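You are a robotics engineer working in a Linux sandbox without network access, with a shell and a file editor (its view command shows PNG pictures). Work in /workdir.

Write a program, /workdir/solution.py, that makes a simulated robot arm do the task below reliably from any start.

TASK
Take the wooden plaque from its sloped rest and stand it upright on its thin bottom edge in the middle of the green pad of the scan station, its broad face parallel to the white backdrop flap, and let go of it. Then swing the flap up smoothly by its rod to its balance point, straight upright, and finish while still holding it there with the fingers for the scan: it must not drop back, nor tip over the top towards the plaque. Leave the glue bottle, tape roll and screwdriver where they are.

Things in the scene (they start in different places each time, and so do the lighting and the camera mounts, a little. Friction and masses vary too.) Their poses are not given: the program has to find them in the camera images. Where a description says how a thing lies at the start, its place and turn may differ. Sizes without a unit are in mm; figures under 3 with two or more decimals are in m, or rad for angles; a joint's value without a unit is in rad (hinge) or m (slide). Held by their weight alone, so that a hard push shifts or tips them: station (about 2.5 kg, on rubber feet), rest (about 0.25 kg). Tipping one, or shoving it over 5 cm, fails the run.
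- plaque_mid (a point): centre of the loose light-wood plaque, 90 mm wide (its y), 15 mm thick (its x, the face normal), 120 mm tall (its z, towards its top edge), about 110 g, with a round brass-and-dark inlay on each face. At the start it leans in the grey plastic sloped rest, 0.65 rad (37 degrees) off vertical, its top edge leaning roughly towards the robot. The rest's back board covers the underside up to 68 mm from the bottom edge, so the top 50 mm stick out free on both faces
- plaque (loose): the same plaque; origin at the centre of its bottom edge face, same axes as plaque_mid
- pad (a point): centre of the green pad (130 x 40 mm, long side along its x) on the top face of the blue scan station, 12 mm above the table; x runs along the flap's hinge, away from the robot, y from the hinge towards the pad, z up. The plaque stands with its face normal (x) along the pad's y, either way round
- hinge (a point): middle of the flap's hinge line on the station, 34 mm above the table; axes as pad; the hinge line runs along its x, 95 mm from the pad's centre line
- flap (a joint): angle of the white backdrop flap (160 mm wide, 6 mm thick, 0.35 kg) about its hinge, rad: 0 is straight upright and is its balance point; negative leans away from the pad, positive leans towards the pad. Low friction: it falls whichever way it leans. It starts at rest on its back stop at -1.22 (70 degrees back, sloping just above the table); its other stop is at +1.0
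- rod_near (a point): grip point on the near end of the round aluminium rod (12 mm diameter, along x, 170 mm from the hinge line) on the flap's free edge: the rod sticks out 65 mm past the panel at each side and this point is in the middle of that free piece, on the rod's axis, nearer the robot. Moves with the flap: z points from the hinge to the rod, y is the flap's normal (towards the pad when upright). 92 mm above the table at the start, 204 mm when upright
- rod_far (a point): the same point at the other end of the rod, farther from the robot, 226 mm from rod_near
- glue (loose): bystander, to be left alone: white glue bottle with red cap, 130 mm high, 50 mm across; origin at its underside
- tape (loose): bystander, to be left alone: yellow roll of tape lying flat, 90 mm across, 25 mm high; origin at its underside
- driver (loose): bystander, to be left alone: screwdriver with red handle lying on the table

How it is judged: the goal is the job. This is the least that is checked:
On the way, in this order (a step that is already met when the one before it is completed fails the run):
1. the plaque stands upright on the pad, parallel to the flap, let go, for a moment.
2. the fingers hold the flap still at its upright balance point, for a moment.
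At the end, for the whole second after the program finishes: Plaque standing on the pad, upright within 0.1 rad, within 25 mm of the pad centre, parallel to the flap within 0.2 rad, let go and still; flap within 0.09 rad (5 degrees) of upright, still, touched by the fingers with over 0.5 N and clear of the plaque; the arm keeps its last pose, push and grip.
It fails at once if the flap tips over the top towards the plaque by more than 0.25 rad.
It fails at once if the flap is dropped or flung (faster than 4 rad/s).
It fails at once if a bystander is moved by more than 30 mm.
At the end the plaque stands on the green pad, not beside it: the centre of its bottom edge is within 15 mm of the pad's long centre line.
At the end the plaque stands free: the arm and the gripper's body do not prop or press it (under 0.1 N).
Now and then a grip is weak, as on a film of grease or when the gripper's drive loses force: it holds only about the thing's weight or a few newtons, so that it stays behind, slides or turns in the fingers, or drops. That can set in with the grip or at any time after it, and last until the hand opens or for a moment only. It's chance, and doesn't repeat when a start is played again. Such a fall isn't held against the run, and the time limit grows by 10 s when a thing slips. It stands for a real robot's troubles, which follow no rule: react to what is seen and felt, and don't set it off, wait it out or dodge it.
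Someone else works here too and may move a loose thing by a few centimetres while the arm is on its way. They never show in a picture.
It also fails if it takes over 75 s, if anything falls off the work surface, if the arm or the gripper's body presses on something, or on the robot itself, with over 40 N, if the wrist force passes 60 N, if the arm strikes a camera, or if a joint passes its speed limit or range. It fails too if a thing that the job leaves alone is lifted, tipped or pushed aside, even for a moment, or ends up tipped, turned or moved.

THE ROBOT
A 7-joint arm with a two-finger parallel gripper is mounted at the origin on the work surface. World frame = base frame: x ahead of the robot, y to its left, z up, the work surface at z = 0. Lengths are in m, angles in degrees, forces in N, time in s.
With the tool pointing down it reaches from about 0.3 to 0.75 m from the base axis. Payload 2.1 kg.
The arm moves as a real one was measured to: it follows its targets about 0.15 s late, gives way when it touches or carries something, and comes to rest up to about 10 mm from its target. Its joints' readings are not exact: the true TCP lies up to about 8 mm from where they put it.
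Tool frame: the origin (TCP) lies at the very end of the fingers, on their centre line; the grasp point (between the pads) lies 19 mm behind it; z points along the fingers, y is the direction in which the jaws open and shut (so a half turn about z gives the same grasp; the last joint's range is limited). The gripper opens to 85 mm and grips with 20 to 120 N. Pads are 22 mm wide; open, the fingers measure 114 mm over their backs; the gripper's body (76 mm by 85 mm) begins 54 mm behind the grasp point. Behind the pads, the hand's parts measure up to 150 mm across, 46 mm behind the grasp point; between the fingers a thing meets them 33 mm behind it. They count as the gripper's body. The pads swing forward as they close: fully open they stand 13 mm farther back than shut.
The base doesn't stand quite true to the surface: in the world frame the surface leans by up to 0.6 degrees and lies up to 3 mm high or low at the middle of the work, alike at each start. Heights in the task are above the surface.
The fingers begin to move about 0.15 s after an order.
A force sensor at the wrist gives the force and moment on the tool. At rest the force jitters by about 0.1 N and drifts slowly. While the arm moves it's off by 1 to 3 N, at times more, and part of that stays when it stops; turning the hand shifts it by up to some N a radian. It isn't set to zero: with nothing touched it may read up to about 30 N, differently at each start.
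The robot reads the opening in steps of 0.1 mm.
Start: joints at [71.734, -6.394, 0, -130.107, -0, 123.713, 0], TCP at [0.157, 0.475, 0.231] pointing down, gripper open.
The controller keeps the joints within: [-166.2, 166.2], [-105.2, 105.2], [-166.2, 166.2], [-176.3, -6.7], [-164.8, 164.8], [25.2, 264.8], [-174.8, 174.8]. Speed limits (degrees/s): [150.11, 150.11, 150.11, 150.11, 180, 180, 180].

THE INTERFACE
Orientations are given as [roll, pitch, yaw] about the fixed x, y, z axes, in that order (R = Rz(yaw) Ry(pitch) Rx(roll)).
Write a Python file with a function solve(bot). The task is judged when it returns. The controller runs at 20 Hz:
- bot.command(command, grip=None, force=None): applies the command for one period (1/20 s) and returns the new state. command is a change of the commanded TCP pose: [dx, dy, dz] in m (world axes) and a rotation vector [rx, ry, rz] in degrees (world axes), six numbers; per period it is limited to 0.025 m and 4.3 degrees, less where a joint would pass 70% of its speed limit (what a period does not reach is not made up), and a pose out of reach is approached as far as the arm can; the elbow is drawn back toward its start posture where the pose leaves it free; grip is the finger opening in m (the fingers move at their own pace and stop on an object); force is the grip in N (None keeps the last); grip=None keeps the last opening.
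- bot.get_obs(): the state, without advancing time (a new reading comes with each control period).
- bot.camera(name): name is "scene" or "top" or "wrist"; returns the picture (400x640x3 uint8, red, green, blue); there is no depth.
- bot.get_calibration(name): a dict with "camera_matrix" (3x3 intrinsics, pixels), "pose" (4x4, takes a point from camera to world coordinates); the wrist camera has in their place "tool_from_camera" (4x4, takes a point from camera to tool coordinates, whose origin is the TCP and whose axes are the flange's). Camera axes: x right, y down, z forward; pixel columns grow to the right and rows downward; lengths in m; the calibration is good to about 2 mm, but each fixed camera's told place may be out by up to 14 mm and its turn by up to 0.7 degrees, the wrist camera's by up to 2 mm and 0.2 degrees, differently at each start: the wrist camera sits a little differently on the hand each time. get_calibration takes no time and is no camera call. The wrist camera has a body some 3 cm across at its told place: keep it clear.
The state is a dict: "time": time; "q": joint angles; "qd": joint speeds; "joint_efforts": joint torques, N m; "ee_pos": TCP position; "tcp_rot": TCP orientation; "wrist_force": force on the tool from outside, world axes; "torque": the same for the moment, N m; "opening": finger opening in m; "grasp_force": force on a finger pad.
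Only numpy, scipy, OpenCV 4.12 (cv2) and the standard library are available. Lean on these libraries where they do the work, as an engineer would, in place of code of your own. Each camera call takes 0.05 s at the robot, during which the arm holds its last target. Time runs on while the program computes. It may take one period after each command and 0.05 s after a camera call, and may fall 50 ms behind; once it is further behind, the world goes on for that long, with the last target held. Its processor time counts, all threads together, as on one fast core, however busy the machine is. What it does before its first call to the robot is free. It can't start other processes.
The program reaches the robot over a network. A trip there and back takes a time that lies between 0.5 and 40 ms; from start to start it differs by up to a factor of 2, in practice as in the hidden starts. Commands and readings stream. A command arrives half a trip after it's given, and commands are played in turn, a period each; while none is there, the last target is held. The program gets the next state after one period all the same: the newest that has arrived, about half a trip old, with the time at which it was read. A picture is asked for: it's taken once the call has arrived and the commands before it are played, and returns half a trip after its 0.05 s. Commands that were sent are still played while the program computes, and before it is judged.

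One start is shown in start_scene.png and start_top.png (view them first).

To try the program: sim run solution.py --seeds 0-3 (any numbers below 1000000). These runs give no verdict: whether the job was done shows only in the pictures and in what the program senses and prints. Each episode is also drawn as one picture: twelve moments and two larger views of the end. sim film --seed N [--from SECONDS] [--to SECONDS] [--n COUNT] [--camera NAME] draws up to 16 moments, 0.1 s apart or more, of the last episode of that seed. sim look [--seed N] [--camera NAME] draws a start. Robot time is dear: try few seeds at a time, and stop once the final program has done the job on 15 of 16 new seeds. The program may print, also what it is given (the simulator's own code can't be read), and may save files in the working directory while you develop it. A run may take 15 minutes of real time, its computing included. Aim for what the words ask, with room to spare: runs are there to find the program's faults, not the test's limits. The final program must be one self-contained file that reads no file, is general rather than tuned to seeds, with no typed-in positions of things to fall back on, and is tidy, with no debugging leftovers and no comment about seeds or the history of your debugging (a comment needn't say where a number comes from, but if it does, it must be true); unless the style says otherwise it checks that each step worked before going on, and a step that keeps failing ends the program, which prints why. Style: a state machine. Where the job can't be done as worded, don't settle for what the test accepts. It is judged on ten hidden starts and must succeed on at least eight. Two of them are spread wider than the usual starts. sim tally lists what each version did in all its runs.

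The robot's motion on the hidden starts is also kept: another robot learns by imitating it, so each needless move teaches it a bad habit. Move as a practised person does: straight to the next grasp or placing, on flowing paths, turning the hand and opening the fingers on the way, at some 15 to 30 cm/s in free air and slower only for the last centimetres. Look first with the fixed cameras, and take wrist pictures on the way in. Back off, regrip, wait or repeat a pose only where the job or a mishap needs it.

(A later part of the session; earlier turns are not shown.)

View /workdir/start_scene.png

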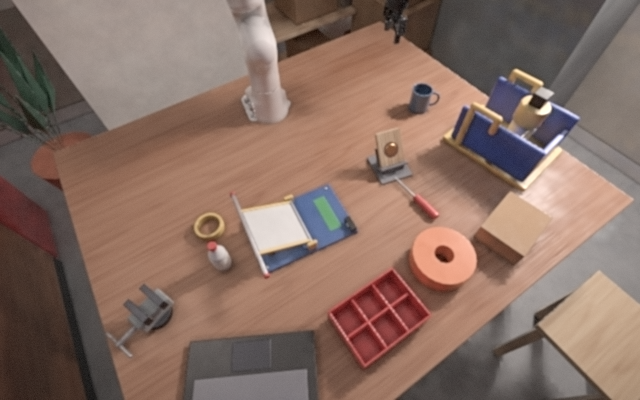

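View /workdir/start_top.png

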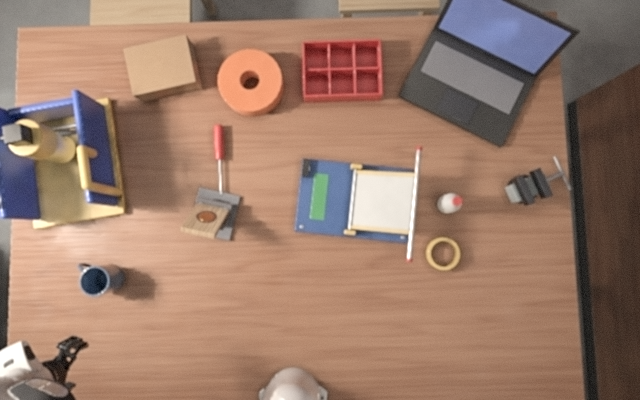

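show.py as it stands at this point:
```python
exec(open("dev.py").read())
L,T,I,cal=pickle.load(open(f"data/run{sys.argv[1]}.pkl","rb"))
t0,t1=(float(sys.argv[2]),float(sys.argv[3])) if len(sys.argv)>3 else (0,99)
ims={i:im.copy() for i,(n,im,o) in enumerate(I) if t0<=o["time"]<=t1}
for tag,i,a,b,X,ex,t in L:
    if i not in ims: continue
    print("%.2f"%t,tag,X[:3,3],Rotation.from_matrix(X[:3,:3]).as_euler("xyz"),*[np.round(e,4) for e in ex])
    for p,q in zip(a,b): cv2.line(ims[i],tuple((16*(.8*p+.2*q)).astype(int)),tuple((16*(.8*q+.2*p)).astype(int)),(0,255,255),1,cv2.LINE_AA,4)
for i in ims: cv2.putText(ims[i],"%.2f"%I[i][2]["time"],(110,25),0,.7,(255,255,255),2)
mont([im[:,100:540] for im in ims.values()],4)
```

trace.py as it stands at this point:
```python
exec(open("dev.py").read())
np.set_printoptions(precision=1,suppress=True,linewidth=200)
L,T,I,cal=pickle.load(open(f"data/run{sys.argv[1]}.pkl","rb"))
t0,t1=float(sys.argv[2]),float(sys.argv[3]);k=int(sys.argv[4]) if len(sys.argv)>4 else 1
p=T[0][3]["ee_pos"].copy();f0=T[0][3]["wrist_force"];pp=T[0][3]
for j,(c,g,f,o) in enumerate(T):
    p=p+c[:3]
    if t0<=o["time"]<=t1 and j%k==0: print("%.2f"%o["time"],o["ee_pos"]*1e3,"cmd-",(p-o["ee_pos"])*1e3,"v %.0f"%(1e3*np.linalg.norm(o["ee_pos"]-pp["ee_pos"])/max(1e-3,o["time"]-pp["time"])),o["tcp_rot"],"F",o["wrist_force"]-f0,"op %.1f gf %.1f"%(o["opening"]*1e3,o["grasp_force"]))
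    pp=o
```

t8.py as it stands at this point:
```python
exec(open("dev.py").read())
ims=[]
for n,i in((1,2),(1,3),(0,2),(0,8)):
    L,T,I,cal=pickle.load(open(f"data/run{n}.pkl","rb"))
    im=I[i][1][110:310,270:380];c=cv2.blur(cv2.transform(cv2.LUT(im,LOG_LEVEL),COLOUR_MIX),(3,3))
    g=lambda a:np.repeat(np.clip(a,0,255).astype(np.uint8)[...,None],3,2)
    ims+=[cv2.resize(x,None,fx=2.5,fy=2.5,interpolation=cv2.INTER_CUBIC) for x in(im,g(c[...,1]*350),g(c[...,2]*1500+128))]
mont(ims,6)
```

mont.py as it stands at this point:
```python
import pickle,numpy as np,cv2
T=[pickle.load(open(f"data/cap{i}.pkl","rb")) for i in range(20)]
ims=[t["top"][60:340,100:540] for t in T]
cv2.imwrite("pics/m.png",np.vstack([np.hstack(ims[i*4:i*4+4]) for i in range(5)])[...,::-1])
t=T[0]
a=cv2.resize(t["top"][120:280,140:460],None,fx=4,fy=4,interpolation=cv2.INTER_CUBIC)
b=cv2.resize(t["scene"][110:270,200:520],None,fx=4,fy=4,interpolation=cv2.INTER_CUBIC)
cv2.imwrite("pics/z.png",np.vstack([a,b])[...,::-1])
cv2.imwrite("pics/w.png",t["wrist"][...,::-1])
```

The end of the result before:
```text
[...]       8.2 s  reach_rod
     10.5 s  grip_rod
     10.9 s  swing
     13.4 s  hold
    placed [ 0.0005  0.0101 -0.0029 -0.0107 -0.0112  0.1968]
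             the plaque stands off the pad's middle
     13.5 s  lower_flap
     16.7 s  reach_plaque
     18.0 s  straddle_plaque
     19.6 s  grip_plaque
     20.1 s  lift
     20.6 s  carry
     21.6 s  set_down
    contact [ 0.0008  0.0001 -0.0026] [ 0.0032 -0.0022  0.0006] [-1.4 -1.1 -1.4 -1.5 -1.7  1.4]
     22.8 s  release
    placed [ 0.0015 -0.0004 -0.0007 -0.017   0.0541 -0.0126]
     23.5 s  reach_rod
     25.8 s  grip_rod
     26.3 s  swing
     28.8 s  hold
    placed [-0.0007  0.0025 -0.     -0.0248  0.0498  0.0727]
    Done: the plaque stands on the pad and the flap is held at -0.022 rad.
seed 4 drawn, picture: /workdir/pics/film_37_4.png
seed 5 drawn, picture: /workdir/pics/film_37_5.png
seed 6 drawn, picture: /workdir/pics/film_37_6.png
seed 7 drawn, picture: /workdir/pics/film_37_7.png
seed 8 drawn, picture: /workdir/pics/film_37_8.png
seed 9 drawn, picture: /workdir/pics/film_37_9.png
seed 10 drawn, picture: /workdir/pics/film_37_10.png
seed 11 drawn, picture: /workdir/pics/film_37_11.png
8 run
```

```bash
cd /workdir; python3 show.py 5 5.5 13.4; python3 trace.py 4 0 13.4 2 | awk '{print}' | cut -c1-140
```

View /workdir/pics/m.png

View /workdir/pics/film_37_9.png

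```text
5.81 held [0.5293 0.0111 0.104 ] [ 0.0754 -0.0906 -1.4793] 0.8007 0.8114 [-0.     0.015]
5.81 station [ 0.5561 -0.022   0.0193] [-0.004  -0.0111 -0.1328] 0.55
6.02 held [ 0.5566 -0.0284  0.0863] [ 0.045  -0.0102 -1.6418] 0.6852 0.6852 [0. 0.]
6.02 station [ 0.5557 -0.0191  0.0176] [-0.0104  0.0073 -0.1214] 0.5833
6.53 held [ 0.553  -0.0172  0.0284] [-0.0037  0.0029 -1.6813] 0.8601 0.8601 [0. 0.]
6.53 station [ 0.5553 -0.0187  0.0172] [-0.0014  0.0064 -0.1195] 0.725
7.99 station [ 0.5559 -0.0188  0.0191] [-0.0096 -0.0117 -0.1224] 0.6667
7.99 plaque [ 0.5553 -0.016   0.0167] [-0.0294 -0.018  -1.6841] 0.784 0 0.0172 0.635 0.8571
9.51 cap [ 0.5559 -0.0188  0.0191] [ 0.      0.     -0.1225] [ 0.0013 -0.0044  0.    ]
9.51 station [ 0.5576 -0.0242  0.0163] [-0.0016 -0.0046 -0.1266] 0.6486
9.82 cap [ 0.5581 -0.0239  0.0191] [ 0.      0.     -0.1266] [0.0007 0.0009 0.    ]
9.82 station [ 0.5552 -0.0278  0.0198] [-0.01    0.0013 -0.1255] 0.6296
13.34 station [ 0.5567 -0.0239  0.0188] [-0.0083 -0.0013 -0.127 ] 0.9032
13.34 plaque [ 0.5555 -0.0105  0.0169] [-0.0263 -0.0261 -1.3946] 0.7455 0 0.0166 0.7079 0.7143
0.24 [156.6 474.5 231.2] cmd- [ 0.8 -0.2 -0. ] v 0 [-180.     0.    71.7] F [0. 0. 0.] op 85.4 gf 0.0
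0.34 [156.6 474.5 231.3] cmd- [ 5.7 -1.4 -0.6] v 1 [180.    0.   71.7] F [ 0.1 -0.1 -0. ] op 85.4 gf 0.0
0.44 [157.  474.1 230.9] cmd- [10.4 -4.  -0.9] v 12 [179.9   0.1  71.8] F [-0.2  0.3  0.2] op 75.4 gf 0.0
0.54 [159.7 472.  229.6] cmd- [16.6 -7.2 -1.7] v 45 [179.4   0.2  71.9] F [-0.6  0.3 -0.2] op 61.4 gf 0.0
0.64 [166.5 468.5 227.3] cmd- [ 23.2 -11.5  -2.8] v 91 [178.4   0.2  72. ] F [-0.3 -0.1  0.4] op 50.1 gf 0.0
0.74 [177.7 462.7 224. ] cmd- [ 29.8 -16.1  -4.2] v 144 [176.8   0.3  72. ] F [-0.6  0.5  0.1] op 50.0 gf 0.0
0.84 [193.5 454.1 219.4] cmd- [ 35.4 -19.9  -5.3] v 199 [174.5   0.4  72.2] F [0.2 0.8 0.2] op 50.0 gf 0.0
0.94 [213.2 442.6 213.9] cmd- [ 39.4 -22.2  -6.1] v 246 [171.4   0.4  72.6] F [ 0.   1.3 -0.8] op 50.0 gf 0.0
1.04 [236.2 428.8 207.5] cmd- [ 41.3 -22.9  -6.3] v 284 [167.8   0.4  72.9] F [-0.3  0.8  0. ] op 50.0 gf 0.0
1.21 [280. 402. 196.] cmd- [ 37.6 -16.   -8. ] v 324 [160.7   0.4  73.8] F [ 0.4 -0.6 -0.8] op 50.0 gf 0.0
1.31 [300.8 387.8 189.9] cmd- [ 40.5 -13.1  -7.5] v 235 [157.3   0.3  74.4] F [-0.3  0.9 -0.7] op 50.0 gf 0.0
1.41 [323. 375. 186.] cmd- [ 39.3 -10.2  -6.6] v 264 [153.3   0.2  75.2] F [ 0.5 -0.3 -1.1] op 50.0 gf 0.0
1.51 [345.6 363.1 181.9] cmd- [33.7 -6.  -6.3] v 255 [149.8   0.1  75.9] F [ 0.1 -0.6 -2.1] op 50.0 gf 0.0
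1.61 [366.1 353.4 178.5] cmd- [ 28.9  -3.  -11.1] v 218 [147.    0.   76.6] F [-0.2 -1.2 -0.4] op 50.0 gf 0.0
1.77 [390.  342.8 170.4] cmd- [ 17.7   6.1 -13.3] v 131 [143.9  -0.1  77.4] F [ 1.  -1.  -0.8] op 50.0 gf 0.0
1.88 [396.8 340.4 163.9] cmd- [ 17.6   7.5 -16.4] v 95 [143.2  -0.1  77.8] F [ 0.3 -0.1 -0.8] op 50.0 gf 0.0
2.04 [408.1 338.4 150.1] cmd- [ 17.9   8.  -19.4] v 112 [142.4  -0.2  78.1] F [-0.1 -0.2  0. ] op 50.0 gf 0.0
2.14 [414.6 337.6 140.4] cmd- [ 18.9   7.7 -20.3] v 113 [142.4  -0.2  78.1] F [-0.6  1.2 -0.2] op 50.0 gf 0.0
2.24 [421.9 337.  130.6] cmd- [ 18.3   7.6 -19.7] v 127 [142.3  -0.3  78.2] F [-0.5 -0.  -0.4] op 50.0 gf 0.0
2.34 [429.8 335.9 120.1] cmd- [ 15.    8.1 -16. ] v 132 [142.3  -0.7  78.5] F [-0.   0.1 -0.7] op 50.0 gf 0.0
2.44 [436.9 334.8 110.5] cmd- [ 10.4   8.7 -10.2] v 114 [142.4  -1.   78.8] F [ 0.2 -0.4 -0.7] op 50.0 gf 0.0
2.54 [441.9 334.5 103.4] cmd- [ 5.5  7.9 -4. ] v 75 [142.5  -1.3  79. ] F [-0.1 -0.4 -0.9] op 50.0 gf 0.0
2.64 [444.1 335.3  99.9] cmd- [0.3 3.4 2.8] v 32 [142.6  -1.4  79.1] F [ 0.2 -0.2 -0.6] op 50.0 gf 0.0
2.74 [444.4 335.6  99.5] cmd- [-0.2  3.6  4.2] v 3 [142.6  -1.3  79.1] F [-0.3  0.2 -0.4] op 50.0 gf 0.0
2.84 [444.5 335.8  99.6] cmd- [-0.3  3.9  4.7] v 2 [142.5  -1.3  79.1] F [-0.   0.1 -0.5] op 50.0 gf 0.0
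2.94 [444.6 336.1  99.8] cmd- [-0.4  4.   5. ] v 5 [142.5  -1.4  79.1] F [-0.   0.3 -0.5] op 50.0 gf 0.0
3.04 [444.7 336.7 100.1] cmd- [-0.4  3.6  5. ] v 7 [142.5  -1.4  79.2] F [-0.1 -0.2 -0.7] op 50.0 gf 0.0
3.14 [444.7 337.2 100.4] cmd- [-0.5  3.1  4.7] v 6 [142.5  -1.4  79.2] F [-0.1  0.  -0.5] op 46.4 gf 0.0
3.24 [444.7 337.4 100.5] cmd- [-0.5  2.9  4.6] v 1 [142.5  -1.5  79.2] F [-0.  -0.  -0.7] op 31.8 gf 0.0
3.34 [444.7 337.4 100.5] cmd- [-0.5  2.9  4.6] v 1 [142.5  -1.5  79.2] F [ 0.  -0.1 -0.5] op 16.8 gf 0.0
3.44 [444.7 337.7 100.7] cmd- [-0.4  2.6  4.4] v 3 [142.5  -1.5  79.3] F [ 0.4 -0.5 -1.7] op 14.4 gf 58.5
3.61 [444.7 337.7 100.7] cmd- [-4.3 -2.2  8.8] v 1 [142.5  -1.5  79.3] F [ 0.3 -0.1 -1.5] op 14.4 gf 58.5
3.71 [444.7 337.9 100.9] cmd- [-7.8 -2.2 14.2] v 4 [142.5  -1.5  79.3] F [ 0.3 -0.3 -1.9] op 14.4 gf 58.5
3.81 [443.6 339.7 102.7] cmd- [-12.6  -3.2  22.4] v 36 [142.5  -1.6  79.5] F [ 0.6 -0.7 -2.2] op 14.4 gf 58.4
3.91 [440.5 342.8 108. ] cmd- [-17.6  -5.5  30.4] v 81 [142.6  -1.8  79.7] F [-0.1 -0.5 -3.3] op 14.4 gf 58.5
4.08 [430.4 348.5 128.3] cmd- [-20.7  -9.7  31.3] v 155 [142.5  -2.1  79.8] F [-0.1  0.7 -3. ] op 14.4 gf 58.5
4.17 [422.7 350.4 143.9] cmd- [-18.2 -12.2  24.8] v 167 [142.2  -2.3  79.9] F [ 0.1 -1.4 -1.6] op 14.4 gf 58.5
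4.28 [415.  349.7 157.1] cmd- [ -9.2 -16.2  15.7] v 147 [142.2  -2.3  79.7] F [-0.2  0.5 -2.5] op 14.4 gf 58.5
4.38 [410.2 346.  166.6] cmd- [  0.6 -19.6   7. ] v 101 [142.4  -2.4  79. ] F [-0.8  0.5 -1.2] op 14.4 gf 58.5
4.54 [412.  333.8 171.6] cmd- [  7.2 -22.6   3.4] v 84 [143.5  -3.4  75.8] F [-0.3  0.5 -2.1] op 14.4 gf 58.5
4.64 [416.7 323.9 170.2] cmd- [ 11.3 -27.7   6.3] v 127 [144.6  -3.9  72.9] F [-0.1  0.5 -2.3] op 14.4 gf 58.6
4.74 [424.3 309.3 169.2] cmd- [ 14.3 -31.4   9.3] v 176 [146.3  -4.8  68.5] F [-0.2  0.2 -2.1] op 14.4 gf 58.6
4.91 [444.  278.3 173.1] cmd- [  7.9 -24.6   7.3] v 232 [149.8  -6.4  59.4] F [ 0.7 -0.3 -1.9] op 14.4 gf 58.5
5.01 [454.1 262.9 176.1] cmd- [ 10.7 -33.8   6. ] v 165 [151.7  -7.2  55.1] F [-0.8  1.1 -1.7] op 14.4 gf 58.4
5.11 [461.7 244.9 177.1] cmd- [ 16.9 -40.6   5.8] v 216 [154.3  -7.8  48.9] F [-1.4  2.4 -2.9] op 14.4 gf 58.4
5.21 [473.9 219.3 179.6] cmd- [ 19.5 -39.9   2.3] v 304 [157.5  -8.2  41.5] F [-0.   1.6 -3.2] op 14.4 gf 58.4
5.38 [496.3 173.7 185.9] cmd- [ 11.2 -20.6  -3.1] v 259 [162.8  -8.4  29.8] F [ 0.8 -1.6 -0.2] op 14.4 gf 58.4
5.47 [501.9 158.9 185.5] cmd- [ 21.  -32.4  -0.5] v 148 [165.3  -8.2  24.4] F [-1.3  1.8 -2.6] op 14.4 gf 58.3
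5.58 [510.4 139.3 185.6] cmd- [ 29.5 -39.6   2.3] v 247 [168.4  -7.2  17.4] F [-0.7  3.7 -1.7] op 14.4 gf 58.3
5.74 [538.5  88.8 191.3] cmd- [ 18.4 -16.1  -6.7] v 364 [173.6  -5.2   4.7] F [ 3.2 -1.9  0.6] op 14.4 gf 58.4
5.84 [551.3  67.5 191.1] cmd- [ 22.4 -12.8 -19.7] v 195 [175.5  -4.   -0.3] F [-0.5  0.2 -0.1] op 14.4 gf 58.4
5.94 [561.9  56.2 183.9] cmd- [ 13.7  -8.8 -25.6] v 184 [178.2  -3.   -5.5] F [ 1.   0.9 -0.4] op 14.4 gf 58.4
6.04 [568.3  43.4 169.3] cmd- [  7.9   0.7 -28.4] v 207 [179.5  -1.6  -8.9] F [ 1.8 -0.2 -1.2] op 14.4 gf 58.4
6.21 [567.4  36.1 140.8] cmd- [  8.7   8.2 -15.4] v 153 [179.9   0.4 -11.4] F [ 0.6  1.1 -2.5] op 14.4 gf 58.4
6.31 [568.   39.7 129.9] cmd- [  7.7   4.2 -14.4] v 110 [-180.     0.6  -11.5] F [ 0.   1.2 -1.7] op 14.4 gf 58.4
6.41 [569.   42.6 120.8] cmd- [  6.5   1.  -12.3] v 92 [-179.9    0.6  -11.5] F [ 1.1  2.  -1.3] op 14.4 gf 58.4
6.51 [569.3  42.4 112.3] cmd- [ 6.4  0.6 -7.1] v 84 [-179.9    0.7  -11.7] F [ 0.4  2.  -1.9] op 14.4 gf 58.4
6.61 [569.5  40.8 105.9] cmd- [ 6.   1.1 -1.6] v 58 [180.    0.7 -11.8] F [ 0.2  1.3 -1.8] op 14.4 gf 58.4
6.78 [570.   40.5 102.9] cmd- [ 6.2  1.4 -0.8] v 4 [-179.9    0.6  -11.9] F [ 0.3  1.5 -1. ] op 14.4 gf 58.4
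6.88 [570.5  40.9 102.8] cmd- [ 6.2  0.8 -2.8] v 7 [-179.8    0.6  -11.9] F [ 0.4  1.5 -1.3] op 14.4 gf 58.4
6.97 [571.   41.3 102.3] cmd- [ 6.   0.2 -4.6] v 9 [-179.7    0.5  -11.9] F [ 0.6  1.3 -0.8] op 14.4 gf 58.4
7.08 [571.3  41.2 100.8] cmd- [ 5.7 -0.1 -5.6] v 19 [-179.5    0.5  -11.9] F [ 0.1  1.3 -0.9] op 14.4 gf 58.4
7.17 [571.4  40.8  98.2] cmd- [ 5.7 -0.2 -5.6] v 28 [-179.5    0.5  -12. ] F [ 0.2  1.3 -1. ] op 14.4 gf 58.4
7.28 [571.6  40.7  95.6] cmd- [ 5.6 -0.3 -5.8] v 22 [-179.4    0.5  -12. ] F [-1.7  1.1  7.8] op 14.4 gf 59.8
7.38 [572.4  40.9  95.6] cmd- [-0.  -2.6 -0. ] v 4 [-179.3    0.4  -12.1] F [-1.   1.3  5. ] op 14.4 gf 59.2
7.47 [572.4  40.7  95.5] cmd- [-0.  -2.4  0. ] v 3 [-179.4    0.4  -12.3] F [ 0.2  1.6 -0.1] op 18.0 gf 0.0
7.58 [572.1  40.7  95.2] cmd- [ 0.3 -2.4  0.3] v 2 [-179.6    0.4  -12.5] F [0.2 1.6 0.3] op 32.6 gf 0.0
7.67 [572.   40.6  95. ] cmd- [-4.4 -4.3  5. ] v 3 [-179.7    0.4  -12.5] F [0.4 1.7 0. ] op 41.9 gf 0.0
7.78 [571.9  39.7  94.8] cmd- [-3.7 -4.4 13. ] v 15 [-179.9    0.4  -12.6] F [ 0.5  1.1 -0.1] op 42.0 gf 0.0
7.88 [572.3  37.9  96.2] cmd- [-4.1 -2.7 26.2] v 29 [179.5   0.2 -12.8] F [ 0.8  1.5 -0.9] op 42.0 gf 0.0
7.97 [574.   37.8 103.8] cmd- [-5.7 -2.6 41.7] v 99 [179.2   0.1 -12.9] F [-0.   2.  -2.1] op 42.0 gf 0.0
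8.14 [577.2  38.6 134.4] cmd- [-10.2  -4.9  26.8] v 211 [179.2  -0.2 -12.9] F [0.8 0.8 1.3] op 42.0 gf 0.0
8.24 [575.7  38.  151.9] cmd- [-10.8  -8.2  12. ] v 166 [179.4  -0.2 -12.9] F [0.9 1.6 1.3] op 42.0 gf 0.0
8.34 [573.3  35.3 162.8] cmd- [ -9.3 -12.8   0.3] v 96 [179.6  -0.2 -13. ] F [0.1 2.4 1.4] op 42.0 gf 0.0
8.44 [569.6  29.2 164.5] cmd- [-14.1 -18.2  -1.8] v 87 [179.7  -0.2 -13.1] F [-0.   2.1  0.8] op 42.0 gf 0.0
8.54 [562.4  19.3 160.4] cmd- [-18.3 -23.8   2.2] v 137 [179.4   0.4 -13.2] F [-0.7  2.2 -0.4] op 42.0 gf 0.0
8.64 [554.2   6.  156.5] cmd- [-24.2 -29.7   6.1] v 170 [179.2   0.7 -13.2] F [ 1.1  1.9 -1.1] op 42.0 gf 0.0
8.74 [543.4 -11.2 155.2] cmd- [-29.6 -34.4   7.5] v 217 [179.1   0.9 -13.2] F [ 1.   2.5 -0.7] op 42.0 gf 0.0
8.84 [529.4 -32.8 155.8] cmd- [-32.9 -36.5   6.8] v 272 [179.1   1.  -13.3] F [ 0.7  3.1 -0.4] op 42.0 gf 0.0
8.94 [512.3 -57.3 157.1] cmd- [-33.7 -36.1   5.6] v 306 [179.1   1.  -13.5] F [ 2.1  2.3 -0.6] op 42.0 gf 0.0
9.04 [493.4 -82.5 157.9] cmd- [-32.1 -34.2   4.8] v 316 [179.2   1.  -13.6] F [-0.1  1.4  0.9] op 42.0 gf 0.0
9.14 [ 474.4 -106.7  158.3] cmd- [-28.9 -31.3   4.4] v 304 [179.3   1.  -13.6] F [0.8 0.3 1.4] op 42.0 gf 0.0
9.24 [ 456.4 -128.9  158.5] cmd- [-24.5 -27.3   3.8] v 279 [179.5   0.8 -13.6] F [ 1.   0.2 -0.2] op 42.0 gf 0.0
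9.34 [ 440.4 -148.3  158.7] cmd- [-19.3 -22.3   1.1] v 241 [179.6   0.7 -13.6] F [0.3 1.1 0.6] op 42.0 gf 0.0
9.44 [ 427.2 -163.9  158.3] cmd- [-10.6 -18.5  -8.7] v 193 [179.7   0.5 -13.5] F [0.4 1.5 0.5] op 42.0 gf 0.0
9.61 [ 412.4 -180.8  150.8] cmd- [  0.4  -5.1 -17.4] v 134 [179.8   0.2 -13.4] F [0.3 0.2 0. ] op 42.0 gf 0.0
9.71 [ 407.7 -184.3  143.1] cmd- [  5.3  -1.9 -22.4] v 86 [179.8   0.2 -13.2] F [0.  1.  1.5] op 42.0 gf 0.0
9.81 [ 406.3 -183.9  133.2] cmd- [  7.3  -3.4 -29.7] v 109 [-179.9    0.   -13.1] F [0.4 0.9 0.7] op 42.0 gf 0.0
9.97 [ 406.1 -183.8  110.6] cmd- [  7.6  -4.1 -22.2] v 141 [-179.7   -0.   -13. ] F [-0.5  1.   0.1] op 42.0 gf 0.0
10.07 [ 407.  -184.9   98.4] cmd- [  6.7  -3.1 -18.6] v 121 [-179.8    0.   -13. ] F [-0.4  0.9 -0.1] op 42.0 gf 0.0
10.18 [ 407.7 -185.5   87.3] cmd- [  6.2  -3.1 -12.6] v 108 [-180.     0.1  -13. ] F [0.1 1.2 0. ] op 42.0 gf 0.0
10.28 [ 408.2 -185.8   78.6] cmd- [ 5.6 -3.8 -5.8] v 79 [179.9   0.1 -13. ] F [ 0.4  1.5 -0.7] op 42.0 gf 0.0
10.38 [ 408.4 -186.5   73.6] cmd- [ 1.1 -2.7  2.7] v 42 [179.8   0.1 -13. ] F [ 0.3  1.5 -0.9] op 42.0 gf 0.0
10.47 [ 408.1 -187.    72.6] cmd- [ 1.2 -2.2  4.3] v 6 [179.8   0.2 -13.1] F [0.1 1.5 0.1] op 42.0 gf 0.0
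10.57 [ 408.5 -187.8   73. ] cmd- [ 0.7 -1.4  3.8] v 10 [179.8   0.1 -13.2] F [0.3 1.4 0. ] op 38.4 gf 0.0
10.68 [ 408.7 -188.1   73.2] cmd- [ 0.5 -1.1  3.7] v 2 [179.8   0.1 -13.2] F [0.4 1.4 0. ] op 23.7 gf 0.0
10.78 [ 409.1 -187.5   73.2] cmd- [ 0.2 -1.8  3.6] v 13 [179.8   0.  -13.1] F [-6.1 -4.8  4.5] op 11.0 gf 25.8
10.88 [ 408.9 -187.7   73.1] cmd- [ 0.1 -1.4  3.9] v 1 [179.8   0.  -13.2] F [-1.1  3.3  2.4] op 11.0 gf 25.5
10.97 [ 409.  -187.6   73.2] cmd- [-3.3  0.   7.1] v 1 [179.8   0.  -13.2] F [-1.7  2.2  2.3] op 11.0 gf 25.5
11.07 [ 409.  -187.6   73.3] cmd- [-4.3  0.9  9.6] v 2 [179.9   0.  -13.2] F [-0.7  1.3 -0.8] op 11.0 gf 25.3
11.18 [ 409.  -187.5   73.6] cmd- [-3.9  2.6 12.9] v 4 [179.8   0.  -13.1] F [-0.   0.4 -1.9] op 11.0 gf 25.1
11.28 [ 409.1 -187.    75.1] cmd- [-3.4  4.9 17. ] v 20 [179.8   0.1 -12.9] F [-0.7 -0.2 -1.8] op 11.0 gf 25.0
11.38 [ 409.4 -185.6   78.7] cmd- [-3.   7.6 21.2] v 44 [179.7   0.1 -12.9] F [-1.7 -0.7 -2.6] op 11.0 gf 25.0
11.47 [ 409.9 -183.3   84.5] cmd- [-2.5 10.5 24.9] v 69 [179.7   0.1 -12.8] F [-1.5 -1.8 -2.9] op 11.0 gf 25.0
11.57 [ 410.6 -179.7   92.6] cmd- [-1.7 13.8 27.9] v 96 [179.6   0.1 -12.8] F [-2.6 -2.8 -2.8] op 11.0 gf 24.9
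11.68 [ 411.7 -174.2  103.2] cmd- [-0.7 17.  29.1] v 126 [179.7   0.2 -12.7] F [-2.3 -3.  -2. ] op 11.0 gf 24.7
11.78 [ 413.3 -166.6  115.5] cmd- [ 0.4 20.  28.7] v 152 [179.7   0.2 -12.7] F [-2.6 -2.5 -1.9] op 11.0 gf 24.5
11.88 [ 415.2 -156.9  128.7] cmd- [ 1.6 22.6 27. ] v 168 [179.7   0.2 -12.7] F [-3.9 -2.5 -0.4] op 11.0 gf 24.3
11.97 [ 417.6 -145.3  141.6] cmd- [ 3.3 26.7 24.3] v 176 [179.7   0.2 -12.7] F [-1.  -1.3 -1.3] op 11.0 gf 24.3
12.07 [ 420.4 -132.4  153.4] cmd- [ 4.8 31.  21. ] v 176 [179.5   0.2 -12.7] F [-2.5 -1.2 -1.2] op 11.0 gf 24.3
12.18 [ 423.3 -118.4  163.7] cmd- [ 5.  32.1 17.3] v 176 [179.4   0.2 -12.7] F [-3.6 -0.9  1.3] op 11.0 gf 24.5
12.28 [ 426.5 -103.6  172.5] cmd- [ 4.8 31.3 13.3] v 175 [179.3   0.1 -12.7] F [-2.9 -0.8  1.9] op 11.0 gf 24.4
12.38 [429.6 -88.6 179.4] cmd- [ 4.3 28.9  9.3] v 165 [179.4   0.1 -12.7] F [-2.3 -1.8  2.9] op 11.0 gf 24.3
12.47 [432.6 -74.6 184.4] cmd- [ 4.2 25.5  5.2] v 147 [179.4  -0.  -12.7] F [-2.7 -0.8  3.3] op 11.0 gf 24.5
12.57 [435.2 -62.5 187.6] cmd- [ 5.4 21.5  0.9] v 121 [179.3  -0.  -12.7] F [-3.3 -0.5  4.2] op 11.0 gf 24.4
12.68 [437.3 -52.9 189.5] cmd- [ 6.3 17.4 -1.6] v 94 [179.3   0.  -12.8] F [-3.8  0.2  7.4] op 11.0 gf 24.6
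12.78 [438.9 -45.5 190.3] cmd- [ 6.1 13.2 -2.6] v 69 [179.2  -0.1 -12.8] F [-4.1  0.1  5. ] op 11.0 gf 25.0
12.88 [440.  -40.5 190.7] cmd- [ 5.2  8.9 -2.7] v 46 [179.2  -0.2 -12.8] F [-1.2  0.2  2.8] op 11.0 gf 24.8
12.97 [440.5 -37.8 190.9] cmd- [ 4.1  5.7 -2.6] v 22 [179.1  -0.2 -12.8] F [-0.6 -0.   2.5] op 11.0 gf 24.8
13.07 [440.5 -37.2 190.9] cmd- [ 3.8  5.5 -2.5] v 1 [179.1  -0.2 -12.8] F [ 0.5 -0.7  2.2] op 11.0 gf 24.8
13.18 [440.6 -37.2 190.9] cmd- [ 3.7  6.7 -2.5] v 1 [179.1  -0.2 -12.8] F [ 0.4 -0.7  2.1] op 11.0 gf 24.8
13.28 [440.6 -37.  190.9] cmd- [ 3.7  7.7 -2.5] v 5 [179.1  -0.2 -12.7] F [ 0.9 -0.8  2.1] op 11.0 gf 24.8
```

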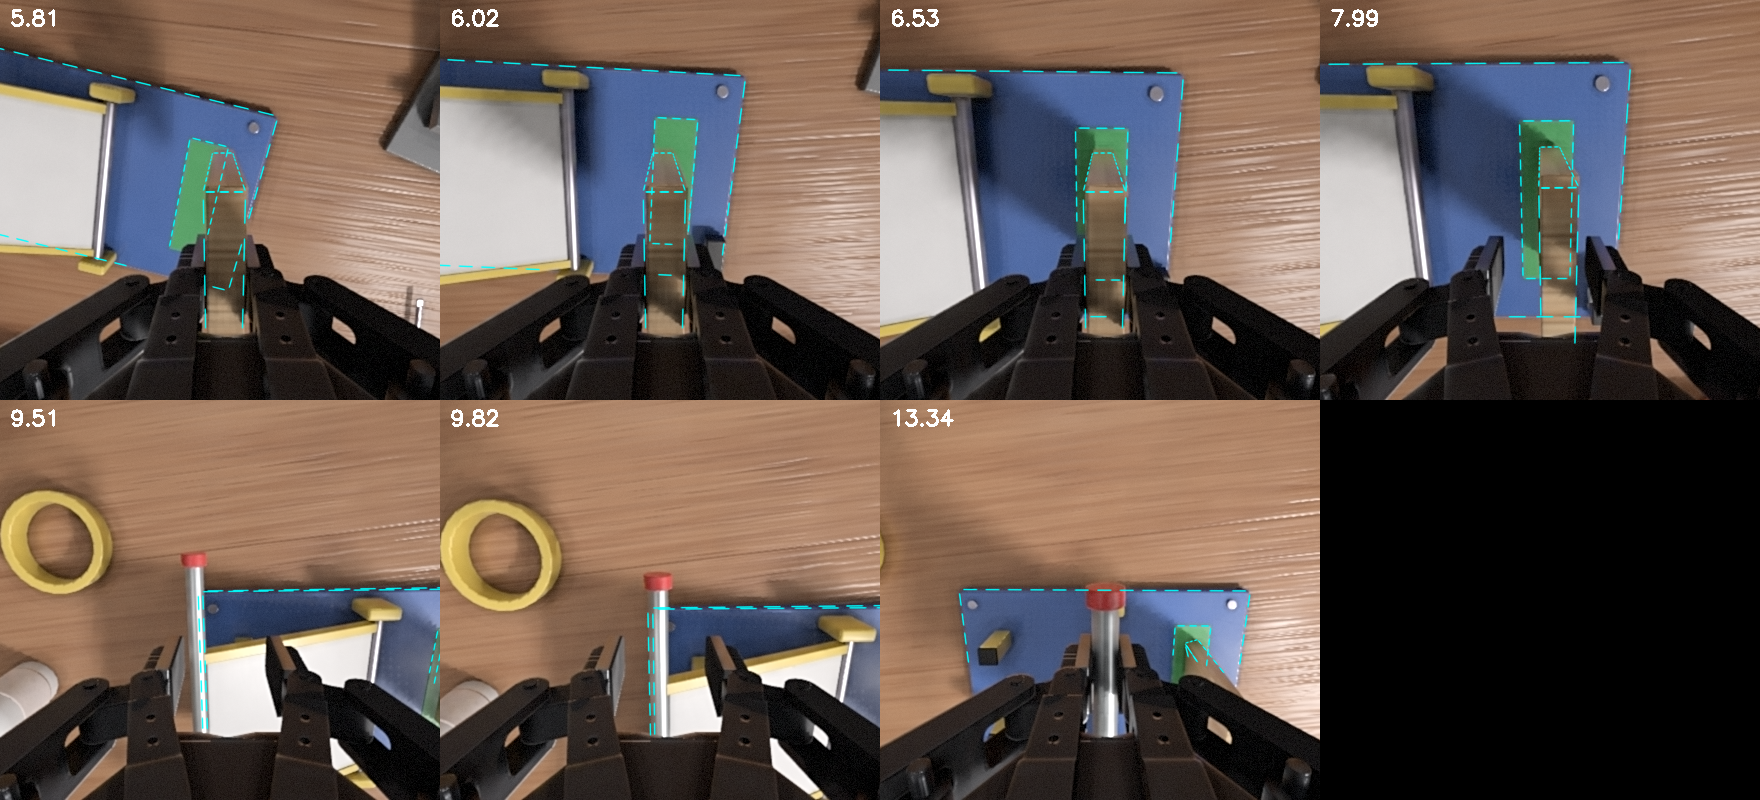

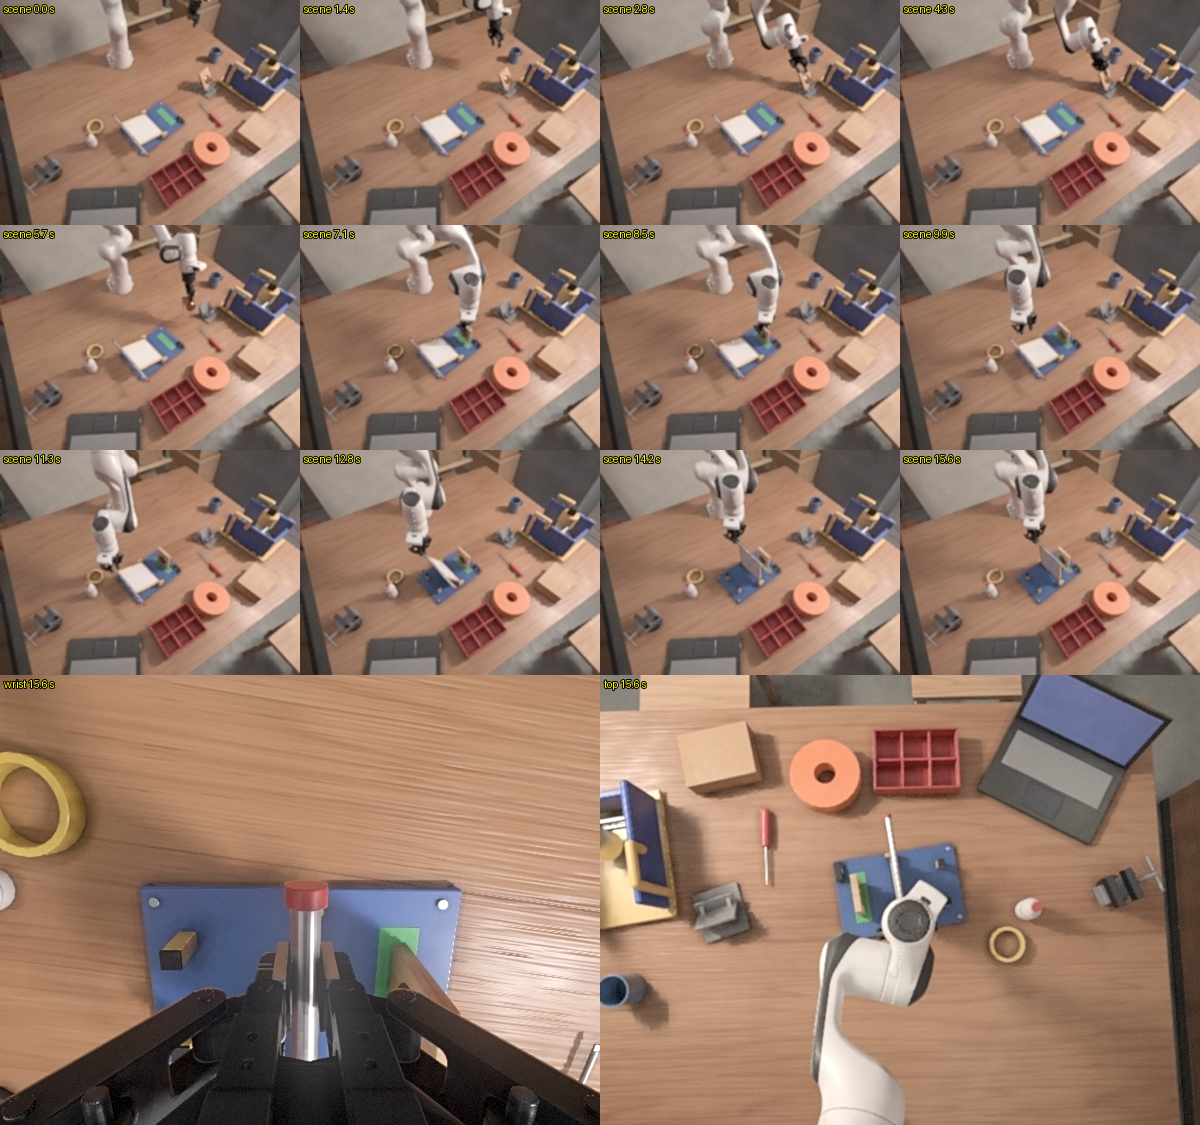

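```bash
cd /workdir; cat > judge.py <<'E'
exec(open("dev.py").read());LOG=lambda *a:0
np.set_printoptions(precision=1)
ims=[]
for n in sys.argv[1:]:
    L,T,I,cal=pickle.load(open(f"data/run{n}.pkl","rb"));S0=[x[4] for x in L if x[0]=="station"]
    out=""
    for name,im,o in I[-3:-1]:
        v=View(im,cal[name]["camera_matrix"],cal[name]["pose"])
        if not S0: continue
        g=pose([*S0[-1][:2,3],.012],(0,0,heading(S0[-1])))
        S,sh=fit(v,STATION,search_level(v,STATION,g,.04,0,.004)[1],[.005,.005,.0005,0,0,.05],(4,3,2))
        bl=[p.mean(0) for p in v.blobs(v.colour[...,2]<-.12,4)];A=np.arange(-1.25,.3,.005)
        px=v.project(transform(S,[rod_point(a,.149) for a in A]));d=np.linalg.norm(px[:,None]-np.array(bl),axis=2).min(1)
        Pq,s2=fit(v,PLAQUE,search_level(v,PLAQUE,S@pose(rpy=(0,0,-np.pi/2)),.03,.13,.004)[1],[.005,.005,.001,.02,.02,.05],(3,2));R=np.linalg.inv(S)@Pq
        out+=" | %s flap %+.3f (%.1fpx) plaque %s yaw %+.2f (%.2f)"%(name,A[d.argmin()],d.min(),R[:2,3]*1e3,heading(R)+np.pi/2,s2)
        ims.append(draw(im,v,[],2,(v.project(transform(S,[0,-.06,.06])),300,280)));cv2.putText(ims[-1],n,(5,20),0,.7,(255,255,255),2)
    print(n,out,"gf %.0f"%I[-1][2]["grasp_force"])
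mont(ims,6)
E
python3 judge.py 0 1 2 3 4 5 6 7 8 9 10 11
cat > t12.py <<'E'
exec(open("dev.py").read());LOG=lambda *a:0
np.set_printoptions(precision=2)
for i in range(20):
    d=pickle.load(open(f"data/cap{i}.pkl","rb"));v=View(d["top"],d["top_cal"]["camera_matrix"],d["top_cal"]["pose"]);S=find_station(v)
    c=[transform(np.linalg.inv(S),v.on_level(p.mean(0),.125))-rod_point(FLAP_STOP) for p in v.blobs(v.colour[...,2]<-.12,25)]
    P=find_plaque_in_rest(v);v2=View(d["scene"],d["scene_cal"]["camera_matrix"],d["scene_cal"]["pose"]);P2=find_plaque_in_rest(v2)
    sh=lambda v,P:None if P is None else round(fit(v,PLAQUE,P,[.003,.003,.001,0,0,.03],(2,))[1],2)
    print(i,[np.round(x[:2]*1e3) for x in c if -.3<x[1]<-.02 and abs(x[0])<.25],sh(v,P),sh(v2,P2))
for n in range(2,12):
    L,T,I,cal=pickle.load(open(f"data/run{n}.pkl","rb"))
    print("empty",[sh(v,find_plaque_in_rest(v)) for v in [View(im,cal[k]["camera_matrix"],cal[k]["pose"]) for k,im,o in I[-3:-1]]])
E
python3 t12.py
```

```text
0  | top flap -0.025 (1.7px) plaque [-5.7 -2. ] yaw +0.01 (0.89) | scene flap -0.035 (1.4px) plaque [-5.3  2.7] yaw -0.12 (0.82) gf 25
1  | top flap -0.055 (0.8px) plaque [-0.7 -0.2] yaw +0.01 (1.00) | scene flap -0.055 (0.8px) plaque [ 0.5 -3.2] yaw -0.07 (0.62) gf 24
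2  | top flap -0.015 (1.2px) plaque [-0.   1.3] yaw -0.02 (0.89) | scene flap -0.020 (0.3px) plaque [0.1 2.4] yaw -0.04 (0.92) gf 25
3  | top flap -0.050 (1.1px) plaque [-0.4  2.1] yaw +0.00 (0.82) | scene flap +0.295 (83.0px) plaque [ 1.8 -3.5] yaw -0.02 (0.77) gf 25
4  | top flap -0.020 (0.6px) plaque [-2.2  4.9] yaw +0.00 (0.82) | scene flap -0.015 (0.2px) plaque [-5.4  7.2] yaw -0.02 (0.89) gf 25
5  | top flap -0.035 (0.8px) plaque [-1.  -1.2] yaw +0.05 (0.78) | scene flap -0.025 (0.5px) plaque [-5.3  2. ] yaw -0.03 (0.89) gf 26
6  | top flap -0.020 (0.9px) plaque [-1.7  2. ] yaw +0.00 (0.89) | scene flap -0.030 (1.0px) plaque [2.2 1.6] yaw -0.02 (0.83) gf 25
7  | top flap -0.020 (0.8px) plaque [-2.2 -2.8] yaw +0.07 (0.83) | scene flap -0.045 (0.8px) plaque [-4.   0.6] yaw -0.02 (0.88) gf 26
8  | top flap -0.020 (1.8px) plaque [-6.   4.1] yaw +0.01 (0.65) | scene flap -0.030 (0.2px) plaque [-4.8 -0.9] yaw -0.03 (0.58) gf 26
9  | top flap -0.435 (47.5px) plaque [-1.2  2.8] yaw +0.02 (1.00) | scene flap -0.045 (0.3px) plaque [-5.   5.3] yaw -0.01 (0.85) gf 25
10  | top flap -0.040 (0.8px) plaque [-0.7 -1. ] yaw +0.01 (1.00) | scene flap -0.030 (0.3px) plaque [-1.7  2.7] yaw -0.10 (0.79) gf 26
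11  | top flap -0.035 (1.5px) plaque [1.8 0.4] yaw -0.01 (1.00) | scene flap -0.020 (0.2px) plaque [-0.7  0.2] yaw -0.09 (0.93) gf 26
0 [array([ 146., -219.])] 0.86 0.79
1 [array([  14., -195.])] 0.98 0.91
2 [array([ 164., -150.])] 0.89 0.88
3 [array([ 188., -298.])] 0.98 0.85
4 [array([ 165., -251.])] 0.86 0.68
5 [array([ 108., -185.])] 0.79 0.79
6 [array([  35., -141.])] 0.91 0.88
7 [array([ 158., -226.])] 0.82 0.68
8 [] 0.82 0.72
9 [array([  -4., -172.])] 0.81 0.76
10 [array([ 181., -177.])] 0.88 0.69
11 [array([196., -85.])] 0.91 0.88
12 [array([ 129., -217.])] 0.9 0.76
13 [array([ 121., -205.])] 0.78 0.88
14 [array([  40., -144.])] 0.86 0.7
15 [array([ 115., -226.])] 0.88 0.76
16 [array([ 142., -276.])] 0.82 0.85
17 [array([  14., -188.])] 0.92 None
18 [] 0.88 0.72
19 [array([ 112., -157.])] 0.81 0.82
empty [None, None]
empty [None, None]
empty [None, None]
empty [np.float64(0.33), None]
empty [None, None]
empty [None, None]
empty [None, None]
empty [None, np.float64(0.27)]
empty [None, None]
empty [np.float64(0.56), None]
```

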